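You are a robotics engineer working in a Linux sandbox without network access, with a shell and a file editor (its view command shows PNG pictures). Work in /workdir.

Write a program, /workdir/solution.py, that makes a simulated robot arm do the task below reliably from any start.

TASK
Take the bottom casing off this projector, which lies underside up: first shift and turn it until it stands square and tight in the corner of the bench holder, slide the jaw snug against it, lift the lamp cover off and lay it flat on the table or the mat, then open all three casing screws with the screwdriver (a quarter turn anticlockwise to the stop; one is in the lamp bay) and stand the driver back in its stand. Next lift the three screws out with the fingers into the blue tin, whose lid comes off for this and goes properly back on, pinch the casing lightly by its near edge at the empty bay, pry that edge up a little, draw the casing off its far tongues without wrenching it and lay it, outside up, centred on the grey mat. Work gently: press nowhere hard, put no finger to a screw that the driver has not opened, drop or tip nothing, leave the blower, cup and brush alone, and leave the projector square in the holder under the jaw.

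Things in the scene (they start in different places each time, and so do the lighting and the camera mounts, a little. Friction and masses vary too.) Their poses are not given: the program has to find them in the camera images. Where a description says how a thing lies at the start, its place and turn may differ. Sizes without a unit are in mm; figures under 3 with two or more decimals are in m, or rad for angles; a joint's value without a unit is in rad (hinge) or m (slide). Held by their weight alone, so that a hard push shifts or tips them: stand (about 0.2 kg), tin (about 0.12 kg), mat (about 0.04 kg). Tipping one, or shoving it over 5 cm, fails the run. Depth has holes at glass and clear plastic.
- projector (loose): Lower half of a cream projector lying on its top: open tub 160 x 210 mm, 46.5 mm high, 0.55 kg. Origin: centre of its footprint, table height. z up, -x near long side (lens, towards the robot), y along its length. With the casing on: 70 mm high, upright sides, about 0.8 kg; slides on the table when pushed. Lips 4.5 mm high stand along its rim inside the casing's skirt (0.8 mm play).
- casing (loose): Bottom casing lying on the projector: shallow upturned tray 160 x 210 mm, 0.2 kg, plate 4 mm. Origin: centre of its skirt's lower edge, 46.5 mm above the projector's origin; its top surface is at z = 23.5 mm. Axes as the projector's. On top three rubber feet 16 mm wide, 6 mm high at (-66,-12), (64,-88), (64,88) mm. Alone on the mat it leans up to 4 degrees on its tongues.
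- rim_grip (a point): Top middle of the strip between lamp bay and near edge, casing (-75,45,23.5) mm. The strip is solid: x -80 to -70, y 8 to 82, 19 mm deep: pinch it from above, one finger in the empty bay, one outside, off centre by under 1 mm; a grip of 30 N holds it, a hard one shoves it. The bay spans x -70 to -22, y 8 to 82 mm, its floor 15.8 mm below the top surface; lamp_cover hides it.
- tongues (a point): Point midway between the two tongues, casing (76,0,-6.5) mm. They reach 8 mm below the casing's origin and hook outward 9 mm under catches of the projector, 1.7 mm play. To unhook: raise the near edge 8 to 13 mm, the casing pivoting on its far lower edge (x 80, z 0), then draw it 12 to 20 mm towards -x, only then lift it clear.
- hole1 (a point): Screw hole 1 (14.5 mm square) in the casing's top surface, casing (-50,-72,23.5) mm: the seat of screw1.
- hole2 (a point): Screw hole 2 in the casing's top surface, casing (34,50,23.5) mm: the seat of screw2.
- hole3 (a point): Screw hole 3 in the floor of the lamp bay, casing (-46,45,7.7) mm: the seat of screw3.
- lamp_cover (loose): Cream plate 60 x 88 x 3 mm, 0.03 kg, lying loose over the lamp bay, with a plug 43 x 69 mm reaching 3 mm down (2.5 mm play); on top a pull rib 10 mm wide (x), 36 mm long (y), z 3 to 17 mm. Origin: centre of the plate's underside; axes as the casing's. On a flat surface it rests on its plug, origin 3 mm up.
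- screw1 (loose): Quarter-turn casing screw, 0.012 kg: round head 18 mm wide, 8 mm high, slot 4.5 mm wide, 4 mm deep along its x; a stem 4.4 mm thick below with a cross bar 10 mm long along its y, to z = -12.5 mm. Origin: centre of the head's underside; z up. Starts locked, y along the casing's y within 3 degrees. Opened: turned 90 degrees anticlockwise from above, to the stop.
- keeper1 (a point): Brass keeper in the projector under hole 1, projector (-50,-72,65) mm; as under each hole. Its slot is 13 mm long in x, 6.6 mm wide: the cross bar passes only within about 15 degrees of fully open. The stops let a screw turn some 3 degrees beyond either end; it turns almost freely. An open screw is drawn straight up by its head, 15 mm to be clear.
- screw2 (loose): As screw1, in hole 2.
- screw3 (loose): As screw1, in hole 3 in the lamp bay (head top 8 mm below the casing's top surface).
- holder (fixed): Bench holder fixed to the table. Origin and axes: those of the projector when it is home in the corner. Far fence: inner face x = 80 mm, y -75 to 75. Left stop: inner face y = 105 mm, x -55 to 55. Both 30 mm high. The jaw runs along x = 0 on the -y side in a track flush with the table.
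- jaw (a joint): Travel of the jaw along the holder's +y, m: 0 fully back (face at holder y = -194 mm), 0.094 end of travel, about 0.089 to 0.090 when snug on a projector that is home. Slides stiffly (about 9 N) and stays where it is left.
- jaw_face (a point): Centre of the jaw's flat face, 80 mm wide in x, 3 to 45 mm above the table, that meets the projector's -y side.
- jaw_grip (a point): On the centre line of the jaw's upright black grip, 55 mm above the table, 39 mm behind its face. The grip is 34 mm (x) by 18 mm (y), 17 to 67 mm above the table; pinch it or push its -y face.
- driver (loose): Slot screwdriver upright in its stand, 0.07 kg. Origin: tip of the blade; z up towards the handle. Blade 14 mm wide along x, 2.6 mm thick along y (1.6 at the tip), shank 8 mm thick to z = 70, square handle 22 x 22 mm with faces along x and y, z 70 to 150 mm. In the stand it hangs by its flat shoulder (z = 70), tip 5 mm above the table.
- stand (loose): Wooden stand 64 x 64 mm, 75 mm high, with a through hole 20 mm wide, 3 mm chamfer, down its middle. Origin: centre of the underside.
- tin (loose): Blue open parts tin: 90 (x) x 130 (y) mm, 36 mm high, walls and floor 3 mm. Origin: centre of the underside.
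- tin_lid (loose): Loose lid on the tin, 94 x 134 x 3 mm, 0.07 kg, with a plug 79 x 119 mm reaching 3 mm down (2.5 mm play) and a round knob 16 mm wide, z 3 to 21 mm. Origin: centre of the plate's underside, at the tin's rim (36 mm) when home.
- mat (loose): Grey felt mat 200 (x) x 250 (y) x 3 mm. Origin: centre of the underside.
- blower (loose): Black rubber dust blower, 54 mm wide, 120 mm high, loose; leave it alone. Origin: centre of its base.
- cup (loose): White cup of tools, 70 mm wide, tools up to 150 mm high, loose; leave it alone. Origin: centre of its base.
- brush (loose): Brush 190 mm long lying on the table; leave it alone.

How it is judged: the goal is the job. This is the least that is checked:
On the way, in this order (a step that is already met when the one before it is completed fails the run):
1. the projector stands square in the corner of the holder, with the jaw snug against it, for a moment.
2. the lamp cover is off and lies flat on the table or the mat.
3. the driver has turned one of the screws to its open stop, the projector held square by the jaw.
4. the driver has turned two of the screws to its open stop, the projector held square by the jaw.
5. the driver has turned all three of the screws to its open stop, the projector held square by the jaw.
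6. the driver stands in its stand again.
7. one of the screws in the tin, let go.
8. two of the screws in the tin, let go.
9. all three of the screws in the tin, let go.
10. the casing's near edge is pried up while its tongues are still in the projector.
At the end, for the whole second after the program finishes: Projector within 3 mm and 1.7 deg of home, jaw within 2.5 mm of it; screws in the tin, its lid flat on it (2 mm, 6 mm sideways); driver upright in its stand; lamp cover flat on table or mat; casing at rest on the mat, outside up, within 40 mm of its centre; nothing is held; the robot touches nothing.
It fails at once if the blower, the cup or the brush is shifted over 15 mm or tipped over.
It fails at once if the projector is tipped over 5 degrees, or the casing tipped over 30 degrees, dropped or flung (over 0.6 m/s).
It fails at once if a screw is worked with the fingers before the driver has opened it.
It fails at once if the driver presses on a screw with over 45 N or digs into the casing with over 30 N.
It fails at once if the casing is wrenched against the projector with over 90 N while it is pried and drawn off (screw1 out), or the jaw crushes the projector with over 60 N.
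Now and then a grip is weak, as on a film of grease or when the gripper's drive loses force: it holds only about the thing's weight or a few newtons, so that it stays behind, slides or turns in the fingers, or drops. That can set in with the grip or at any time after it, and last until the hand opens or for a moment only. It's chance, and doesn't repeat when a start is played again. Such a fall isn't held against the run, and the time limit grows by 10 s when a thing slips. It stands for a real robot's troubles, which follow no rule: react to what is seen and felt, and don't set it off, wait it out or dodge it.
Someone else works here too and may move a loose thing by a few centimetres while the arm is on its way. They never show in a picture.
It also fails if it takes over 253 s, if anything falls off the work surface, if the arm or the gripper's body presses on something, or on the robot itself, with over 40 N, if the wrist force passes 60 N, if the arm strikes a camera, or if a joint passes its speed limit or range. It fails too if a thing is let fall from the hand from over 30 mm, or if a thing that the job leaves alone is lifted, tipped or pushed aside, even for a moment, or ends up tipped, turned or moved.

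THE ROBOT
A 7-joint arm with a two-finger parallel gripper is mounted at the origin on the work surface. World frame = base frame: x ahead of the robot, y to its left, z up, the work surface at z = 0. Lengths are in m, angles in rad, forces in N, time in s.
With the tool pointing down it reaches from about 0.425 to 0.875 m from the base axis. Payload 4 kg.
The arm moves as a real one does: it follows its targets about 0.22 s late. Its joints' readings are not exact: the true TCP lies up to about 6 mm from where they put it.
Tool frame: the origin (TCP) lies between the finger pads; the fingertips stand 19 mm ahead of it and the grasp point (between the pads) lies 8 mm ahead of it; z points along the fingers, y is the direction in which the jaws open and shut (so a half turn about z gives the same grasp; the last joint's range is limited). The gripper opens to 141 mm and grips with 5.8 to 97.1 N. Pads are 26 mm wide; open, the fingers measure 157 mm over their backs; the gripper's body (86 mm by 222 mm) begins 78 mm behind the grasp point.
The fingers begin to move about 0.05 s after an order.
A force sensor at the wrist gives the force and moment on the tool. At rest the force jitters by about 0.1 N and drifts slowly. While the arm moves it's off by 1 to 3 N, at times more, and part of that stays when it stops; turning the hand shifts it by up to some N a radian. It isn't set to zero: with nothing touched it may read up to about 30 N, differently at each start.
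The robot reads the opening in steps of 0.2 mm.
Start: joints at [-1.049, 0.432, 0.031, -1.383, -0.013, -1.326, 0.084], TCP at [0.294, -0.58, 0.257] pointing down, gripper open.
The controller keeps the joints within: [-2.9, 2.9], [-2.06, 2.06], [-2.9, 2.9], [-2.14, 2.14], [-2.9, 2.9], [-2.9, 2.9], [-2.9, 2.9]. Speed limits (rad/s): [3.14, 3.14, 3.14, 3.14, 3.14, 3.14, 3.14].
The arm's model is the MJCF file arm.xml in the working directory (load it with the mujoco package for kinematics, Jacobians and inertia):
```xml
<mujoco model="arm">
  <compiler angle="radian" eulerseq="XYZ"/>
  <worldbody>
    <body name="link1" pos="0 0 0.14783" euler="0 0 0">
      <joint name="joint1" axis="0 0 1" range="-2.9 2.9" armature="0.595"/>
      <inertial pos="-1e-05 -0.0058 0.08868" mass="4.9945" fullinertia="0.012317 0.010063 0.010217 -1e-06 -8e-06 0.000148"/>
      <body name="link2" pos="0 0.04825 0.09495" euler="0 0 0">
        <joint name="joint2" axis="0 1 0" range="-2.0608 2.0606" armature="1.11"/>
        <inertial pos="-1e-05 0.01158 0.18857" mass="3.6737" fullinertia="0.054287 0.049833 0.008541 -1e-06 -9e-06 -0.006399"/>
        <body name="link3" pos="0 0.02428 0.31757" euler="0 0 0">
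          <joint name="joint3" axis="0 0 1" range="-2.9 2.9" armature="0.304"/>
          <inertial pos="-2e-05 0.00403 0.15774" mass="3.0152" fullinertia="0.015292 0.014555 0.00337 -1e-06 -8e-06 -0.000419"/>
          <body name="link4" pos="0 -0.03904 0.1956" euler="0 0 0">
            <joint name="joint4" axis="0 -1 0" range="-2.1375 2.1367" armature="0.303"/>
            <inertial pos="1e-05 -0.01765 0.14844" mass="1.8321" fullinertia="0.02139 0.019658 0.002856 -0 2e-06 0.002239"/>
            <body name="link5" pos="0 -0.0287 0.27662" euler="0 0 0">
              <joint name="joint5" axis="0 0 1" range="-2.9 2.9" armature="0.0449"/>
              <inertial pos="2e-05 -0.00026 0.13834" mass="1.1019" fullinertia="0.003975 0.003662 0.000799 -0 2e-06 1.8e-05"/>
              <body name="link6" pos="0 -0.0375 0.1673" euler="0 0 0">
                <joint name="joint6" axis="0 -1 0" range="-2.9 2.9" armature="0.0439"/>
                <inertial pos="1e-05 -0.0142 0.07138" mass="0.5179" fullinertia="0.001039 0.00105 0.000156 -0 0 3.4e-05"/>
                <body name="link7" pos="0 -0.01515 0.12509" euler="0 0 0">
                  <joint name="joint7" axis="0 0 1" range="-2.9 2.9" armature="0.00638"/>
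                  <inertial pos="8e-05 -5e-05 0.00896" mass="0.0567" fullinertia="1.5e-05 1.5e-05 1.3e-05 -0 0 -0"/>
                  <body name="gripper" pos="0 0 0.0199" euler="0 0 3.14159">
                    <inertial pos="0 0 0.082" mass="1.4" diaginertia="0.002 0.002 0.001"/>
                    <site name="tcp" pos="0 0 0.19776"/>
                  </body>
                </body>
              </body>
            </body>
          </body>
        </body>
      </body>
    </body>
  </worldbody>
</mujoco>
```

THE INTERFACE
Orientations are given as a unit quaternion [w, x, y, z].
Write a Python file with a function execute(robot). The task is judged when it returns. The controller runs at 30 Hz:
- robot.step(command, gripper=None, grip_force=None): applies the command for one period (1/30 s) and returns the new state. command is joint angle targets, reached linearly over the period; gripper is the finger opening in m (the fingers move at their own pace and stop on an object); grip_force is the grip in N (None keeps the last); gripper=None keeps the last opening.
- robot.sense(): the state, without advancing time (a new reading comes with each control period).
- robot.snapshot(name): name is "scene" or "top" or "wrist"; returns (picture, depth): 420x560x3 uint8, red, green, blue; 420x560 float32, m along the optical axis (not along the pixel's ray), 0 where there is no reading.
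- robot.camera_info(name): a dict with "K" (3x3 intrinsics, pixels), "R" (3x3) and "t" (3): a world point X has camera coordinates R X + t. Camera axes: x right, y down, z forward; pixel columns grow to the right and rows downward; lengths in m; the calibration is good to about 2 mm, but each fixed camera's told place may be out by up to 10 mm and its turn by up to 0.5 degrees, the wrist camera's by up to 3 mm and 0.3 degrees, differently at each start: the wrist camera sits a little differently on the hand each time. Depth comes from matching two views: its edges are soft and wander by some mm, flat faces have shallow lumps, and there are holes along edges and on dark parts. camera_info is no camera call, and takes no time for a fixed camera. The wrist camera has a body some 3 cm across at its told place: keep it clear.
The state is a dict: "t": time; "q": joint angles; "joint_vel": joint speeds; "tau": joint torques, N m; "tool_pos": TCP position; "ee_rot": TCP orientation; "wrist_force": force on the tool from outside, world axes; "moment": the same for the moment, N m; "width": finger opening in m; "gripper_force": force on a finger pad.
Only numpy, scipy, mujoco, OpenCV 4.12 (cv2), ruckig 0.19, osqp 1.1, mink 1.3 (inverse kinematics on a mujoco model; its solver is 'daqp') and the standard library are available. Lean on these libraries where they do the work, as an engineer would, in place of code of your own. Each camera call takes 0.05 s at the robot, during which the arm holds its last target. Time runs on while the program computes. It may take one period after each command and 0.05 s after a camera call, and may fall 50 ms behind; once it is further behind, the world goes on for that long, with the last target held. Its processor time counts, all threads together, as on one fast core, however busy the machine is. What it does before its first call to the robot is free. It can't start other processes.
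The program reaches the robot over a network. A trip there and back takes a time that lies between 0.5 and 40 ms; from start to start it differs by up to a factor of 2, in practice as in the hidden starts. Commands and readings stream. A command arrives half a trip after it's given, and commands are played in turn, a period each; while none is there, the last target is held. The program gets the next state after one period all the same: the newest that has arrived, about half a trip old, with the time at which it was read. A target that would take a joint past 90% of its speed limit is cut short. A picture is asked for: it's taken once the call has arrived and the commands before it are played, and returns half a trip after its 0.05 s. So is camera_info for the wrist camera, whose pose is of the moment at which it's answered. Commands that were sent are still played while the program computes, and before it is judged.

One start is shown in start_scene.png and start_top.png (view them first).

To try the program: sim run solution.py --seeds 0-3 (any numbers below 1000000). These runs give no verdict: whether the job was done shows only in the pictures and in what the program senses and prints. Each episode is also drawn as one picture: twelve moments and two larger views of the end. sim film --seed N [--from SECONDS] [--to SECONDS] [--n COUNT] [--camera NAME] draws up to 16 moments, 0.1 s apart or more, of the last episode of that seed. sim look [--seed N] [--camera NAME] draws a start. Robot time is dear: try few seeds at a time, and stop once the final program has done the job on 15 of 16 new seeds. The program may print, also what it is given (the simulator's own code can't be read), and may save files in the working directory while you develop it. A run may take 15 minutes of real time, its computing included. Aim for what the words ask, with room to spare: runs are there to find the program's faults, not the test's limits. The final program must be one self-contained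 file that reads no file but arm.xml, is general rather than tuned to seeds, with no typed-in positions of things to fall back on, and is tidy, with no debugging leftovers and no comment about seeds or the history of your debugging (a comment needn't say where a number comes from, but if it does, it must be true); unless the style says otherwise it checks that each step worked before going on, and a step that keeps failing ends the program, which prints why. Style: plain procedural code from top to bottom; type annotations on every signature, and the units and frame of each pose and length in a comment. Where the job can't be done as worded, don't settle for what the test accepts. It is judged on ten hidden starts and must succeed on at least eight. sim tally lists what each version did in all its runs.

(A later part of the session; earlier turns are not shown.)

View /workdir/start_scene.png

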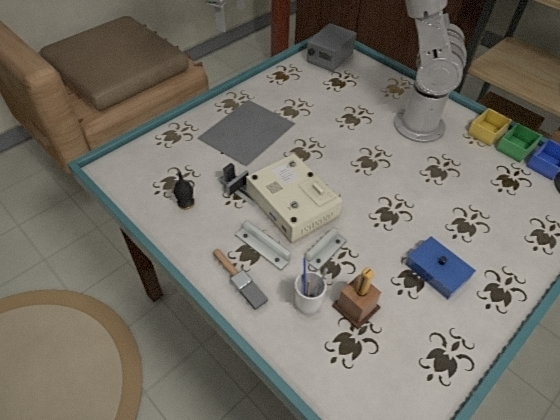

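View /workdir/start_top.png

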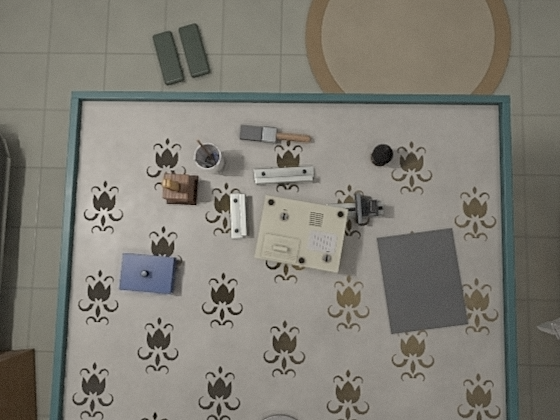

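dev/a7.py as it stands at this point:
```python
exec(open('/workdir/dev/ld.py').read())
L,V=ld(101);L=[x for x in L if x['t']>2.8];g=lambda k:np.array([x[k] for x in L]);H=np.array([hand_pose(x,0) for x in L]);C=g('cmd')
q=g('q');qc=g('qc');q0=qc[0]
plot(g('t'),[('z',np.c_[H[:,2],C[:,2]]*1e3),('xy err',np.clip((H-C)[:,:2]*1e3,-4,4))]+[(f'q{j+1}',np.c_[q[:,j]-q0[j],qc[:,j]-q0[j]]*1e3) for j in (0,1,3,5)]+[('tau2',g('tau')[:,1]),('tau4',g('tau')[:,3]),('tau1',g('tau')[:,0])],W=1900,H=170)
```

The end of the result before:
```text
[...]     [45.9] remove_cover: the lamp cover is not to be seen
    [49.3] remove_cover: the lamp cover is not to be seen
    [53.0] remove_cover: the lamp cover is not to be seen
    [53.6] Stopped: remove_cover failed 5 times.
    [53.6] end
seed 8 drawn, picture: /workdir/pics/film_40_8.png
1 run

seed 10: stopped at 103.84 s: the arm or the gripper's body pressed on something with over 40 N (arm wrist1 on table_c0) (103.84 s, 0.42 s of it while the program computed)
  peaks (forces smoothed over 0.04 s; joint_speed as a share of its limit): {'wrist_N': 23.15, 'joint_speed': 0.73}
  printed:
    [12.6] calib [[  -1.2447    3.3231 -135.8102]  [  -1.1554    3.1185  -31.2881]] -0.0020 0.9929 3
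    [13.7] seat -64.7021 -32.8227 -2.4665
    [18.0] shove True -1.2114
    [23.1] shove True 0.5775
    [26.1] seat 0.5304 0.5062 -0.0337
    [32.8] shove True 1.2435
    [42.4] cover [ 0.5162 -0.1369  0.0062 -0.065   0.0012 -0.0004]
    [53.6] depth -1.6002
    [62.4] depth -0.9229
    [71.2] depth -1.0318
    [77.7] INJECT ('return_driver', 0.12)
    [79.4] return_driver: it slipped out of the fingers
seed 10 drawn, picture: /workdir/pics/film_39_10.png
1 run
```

```bash
cd /workdir; sim film --seed 10 --from 78 --to 104 --n 16; python - <<'E'
exec(open('/workdir/dev/ld.py').read())
L,V=ld(8);A=[lab(v) for v in V[-6:-2]]
L,V=ld(7);mont(A+[lab(v) for v in V if 50<v.t<96 or 145<v.t<148][:12],4)
E
```

View /workdir/pics/m.png

View /workdir/pics/film_39_10.png

```text
picture: /workdir/pics/part_1_10.png
```

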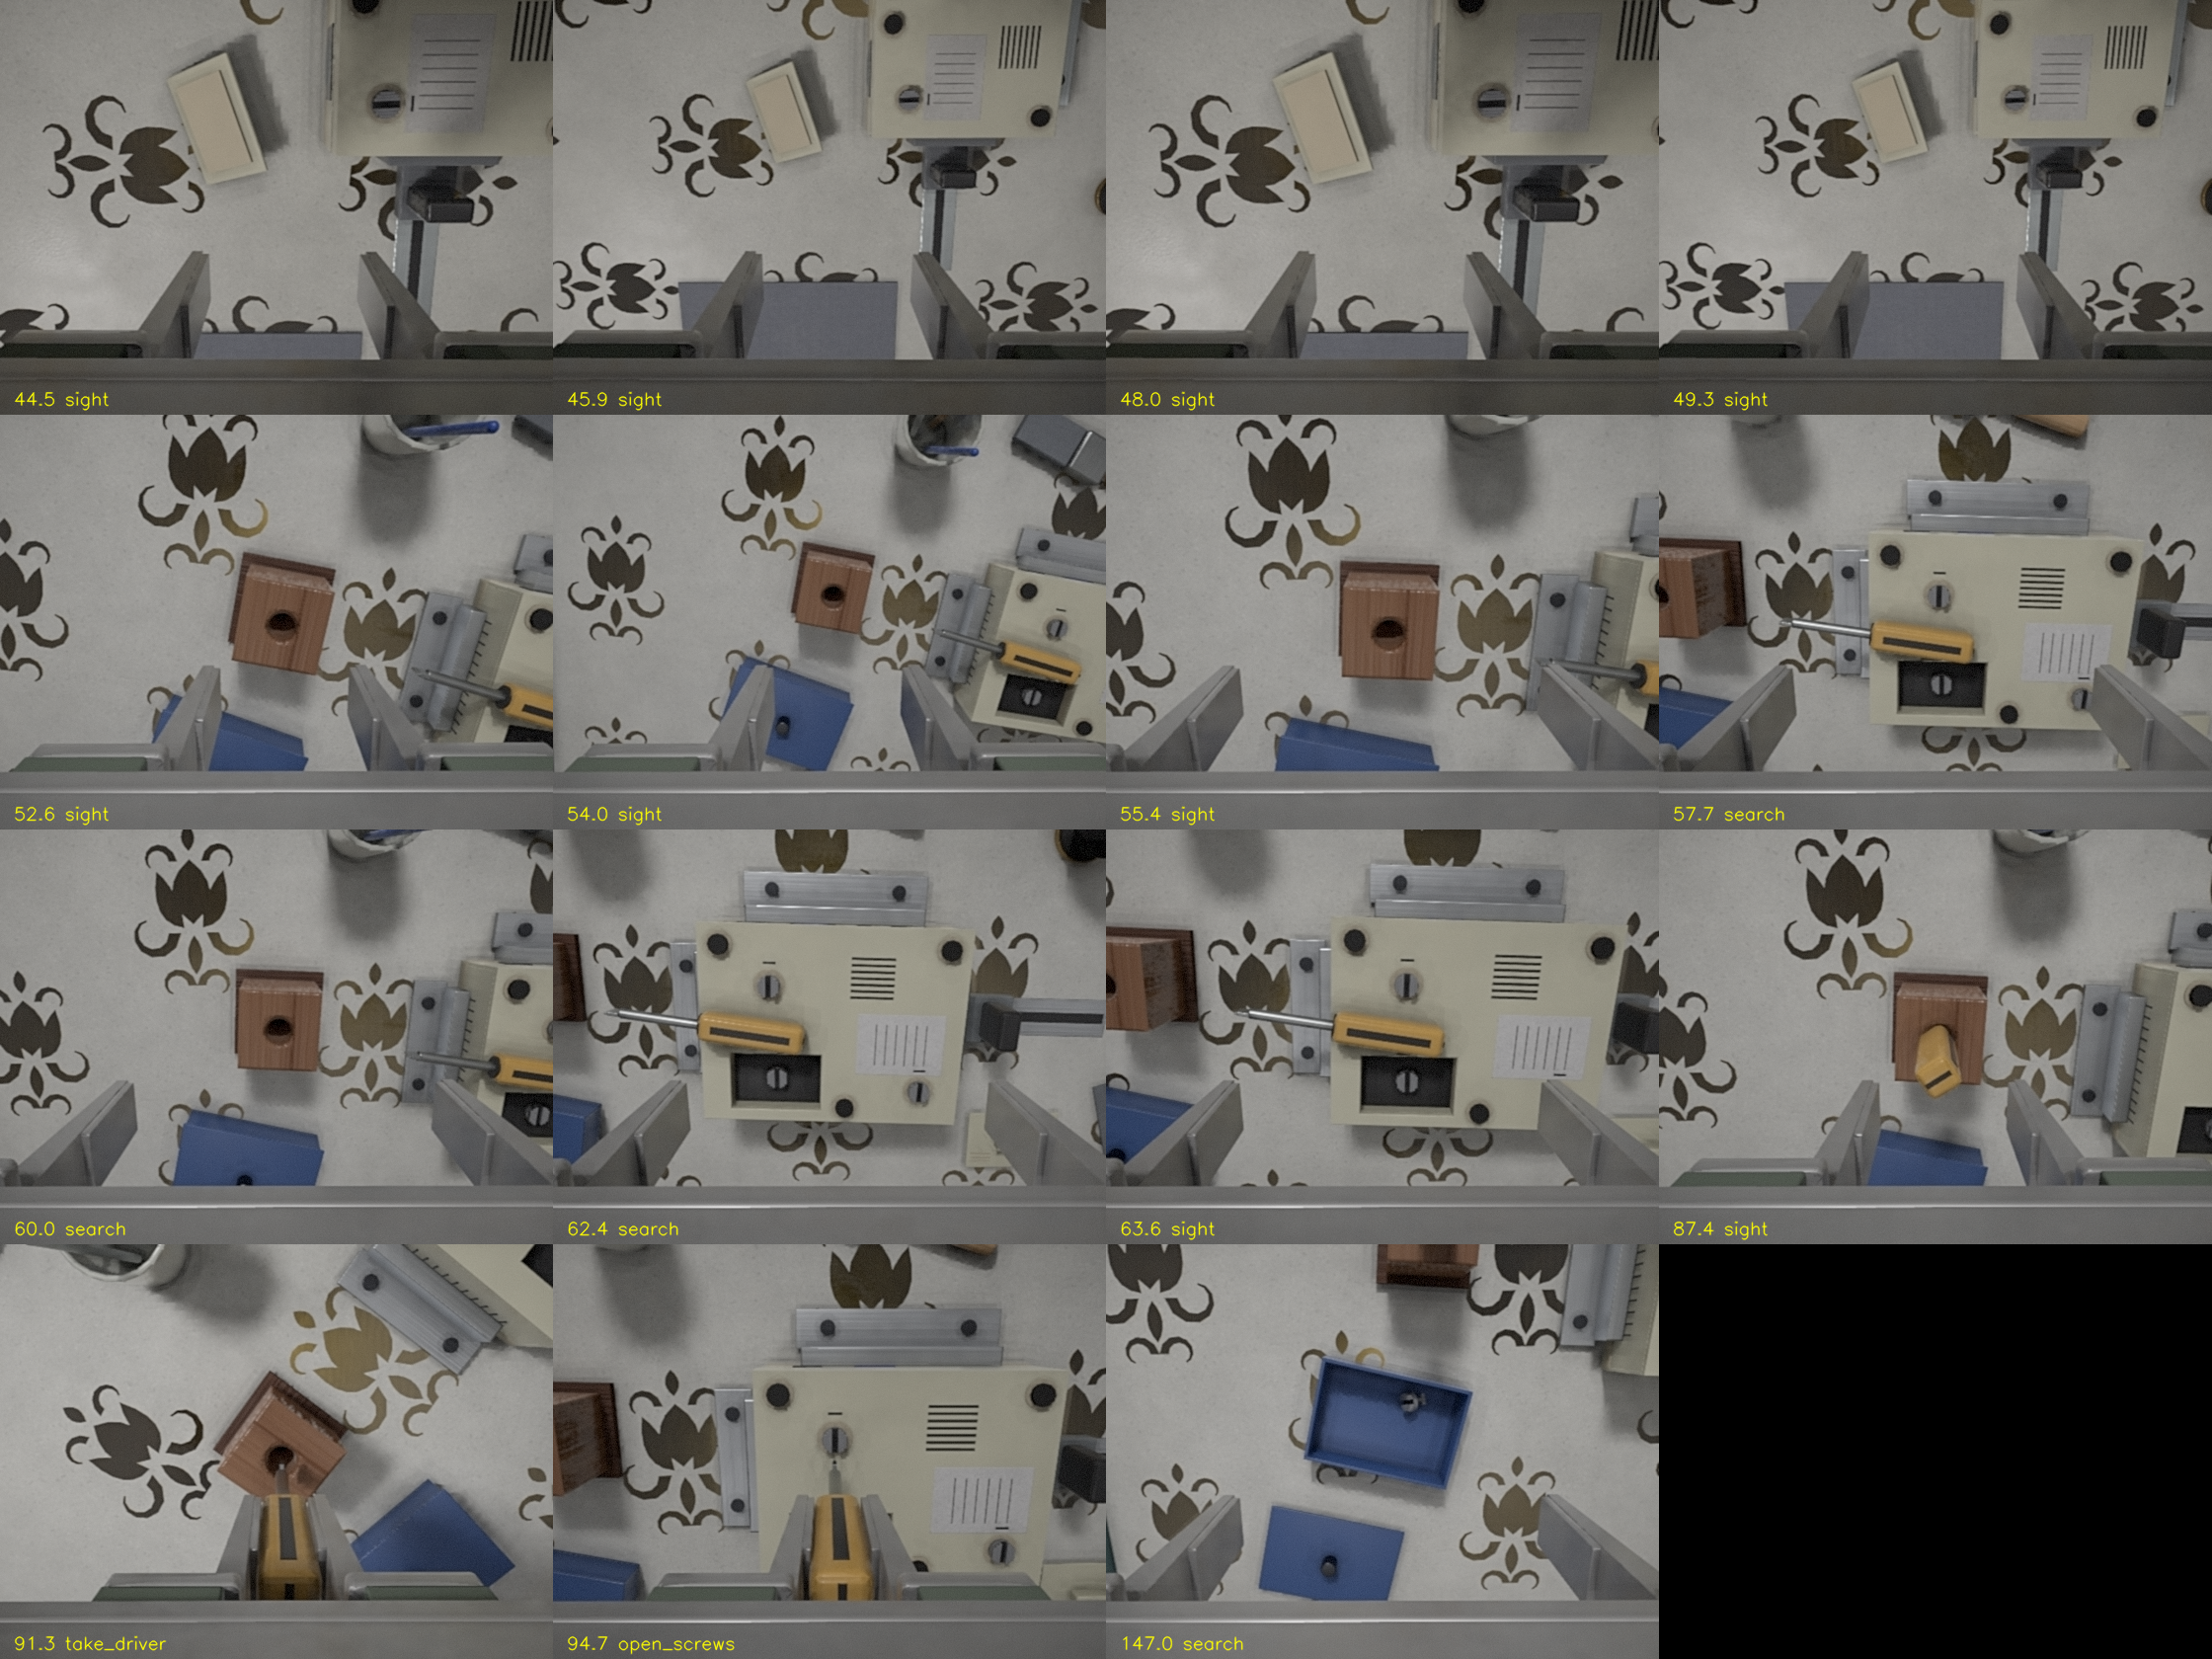

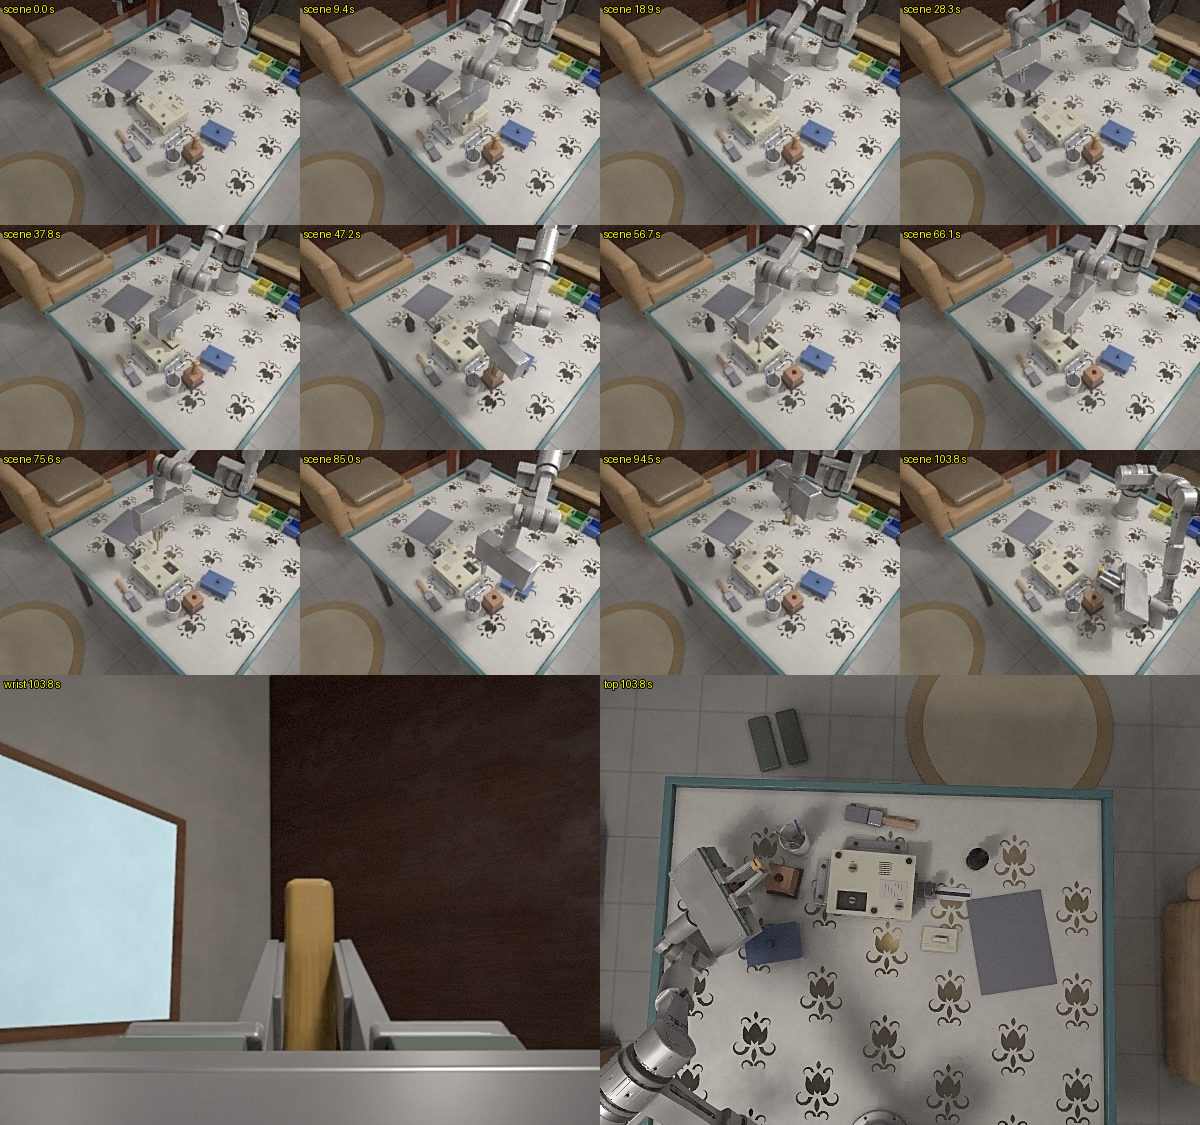

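View /workdir/pics/part_1_10.png

```bash
cd /workdir; sim film --seed 10 --from 86 --to 93 --n 8 --camera wrist; python - <<'E'
exec(open('/workdir/dev/ld.py').read())
L,V=ld(7)
for v in V:
    if 57<v.t<64:
        try: print(v.t,find_fallen_driver(v,pose_of(0.62,0.245,0)))
        except Fault as e:
            print(v.t,e)
            for blob in blobs(grown(orange(v), 1) & (v.height > 0.008), least=500): P=v.points[blob];print('  ',P.min(0),P.max(0))
trace(L,64,88)
E
```

View /workdir/pics/part_2_10.png

View /workdir/pics/p.png

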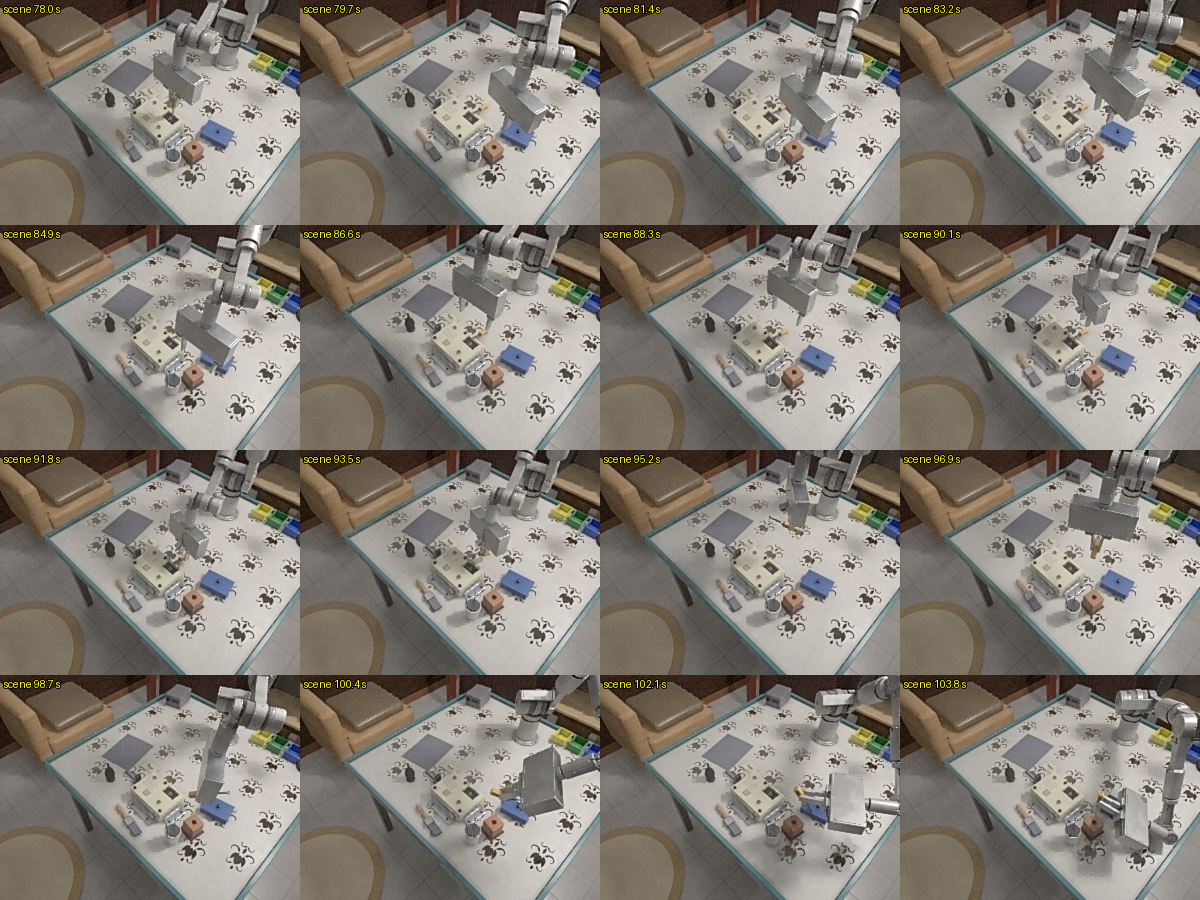

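```text
picture: /workdir/pics/part_2_10.png
57.7417 the fallen driver is not to be seen
   [0.5932 0.222  0.0447] [0.6604 0.2661 0.0761]
   [0.5652 0.0053 0.0436] [0.6119 0.0945 0.0933]
   [0.5889 0.215  0.0079] [0.6674 0.249  0.0344]
   [ 0.7551 -0.0871  0.0082] [ 0.7707 -0.0376  0.0207]
60.0083 the fallen driver is not to be seen
   [0.5886 0.2209 0.0082] [0.6651 0.2951 0.0762]
   [0.5789 0.0273 0.0684] [0.6153 0.0867 0.0937]
62.375 [ 0.5923  0.0481  0.0815 -1.7268  0.0054 -0.0009]
63.6083 [ 0.5923  0.0468  0.0821 -1.7459  0.0344 -0.0061]
```

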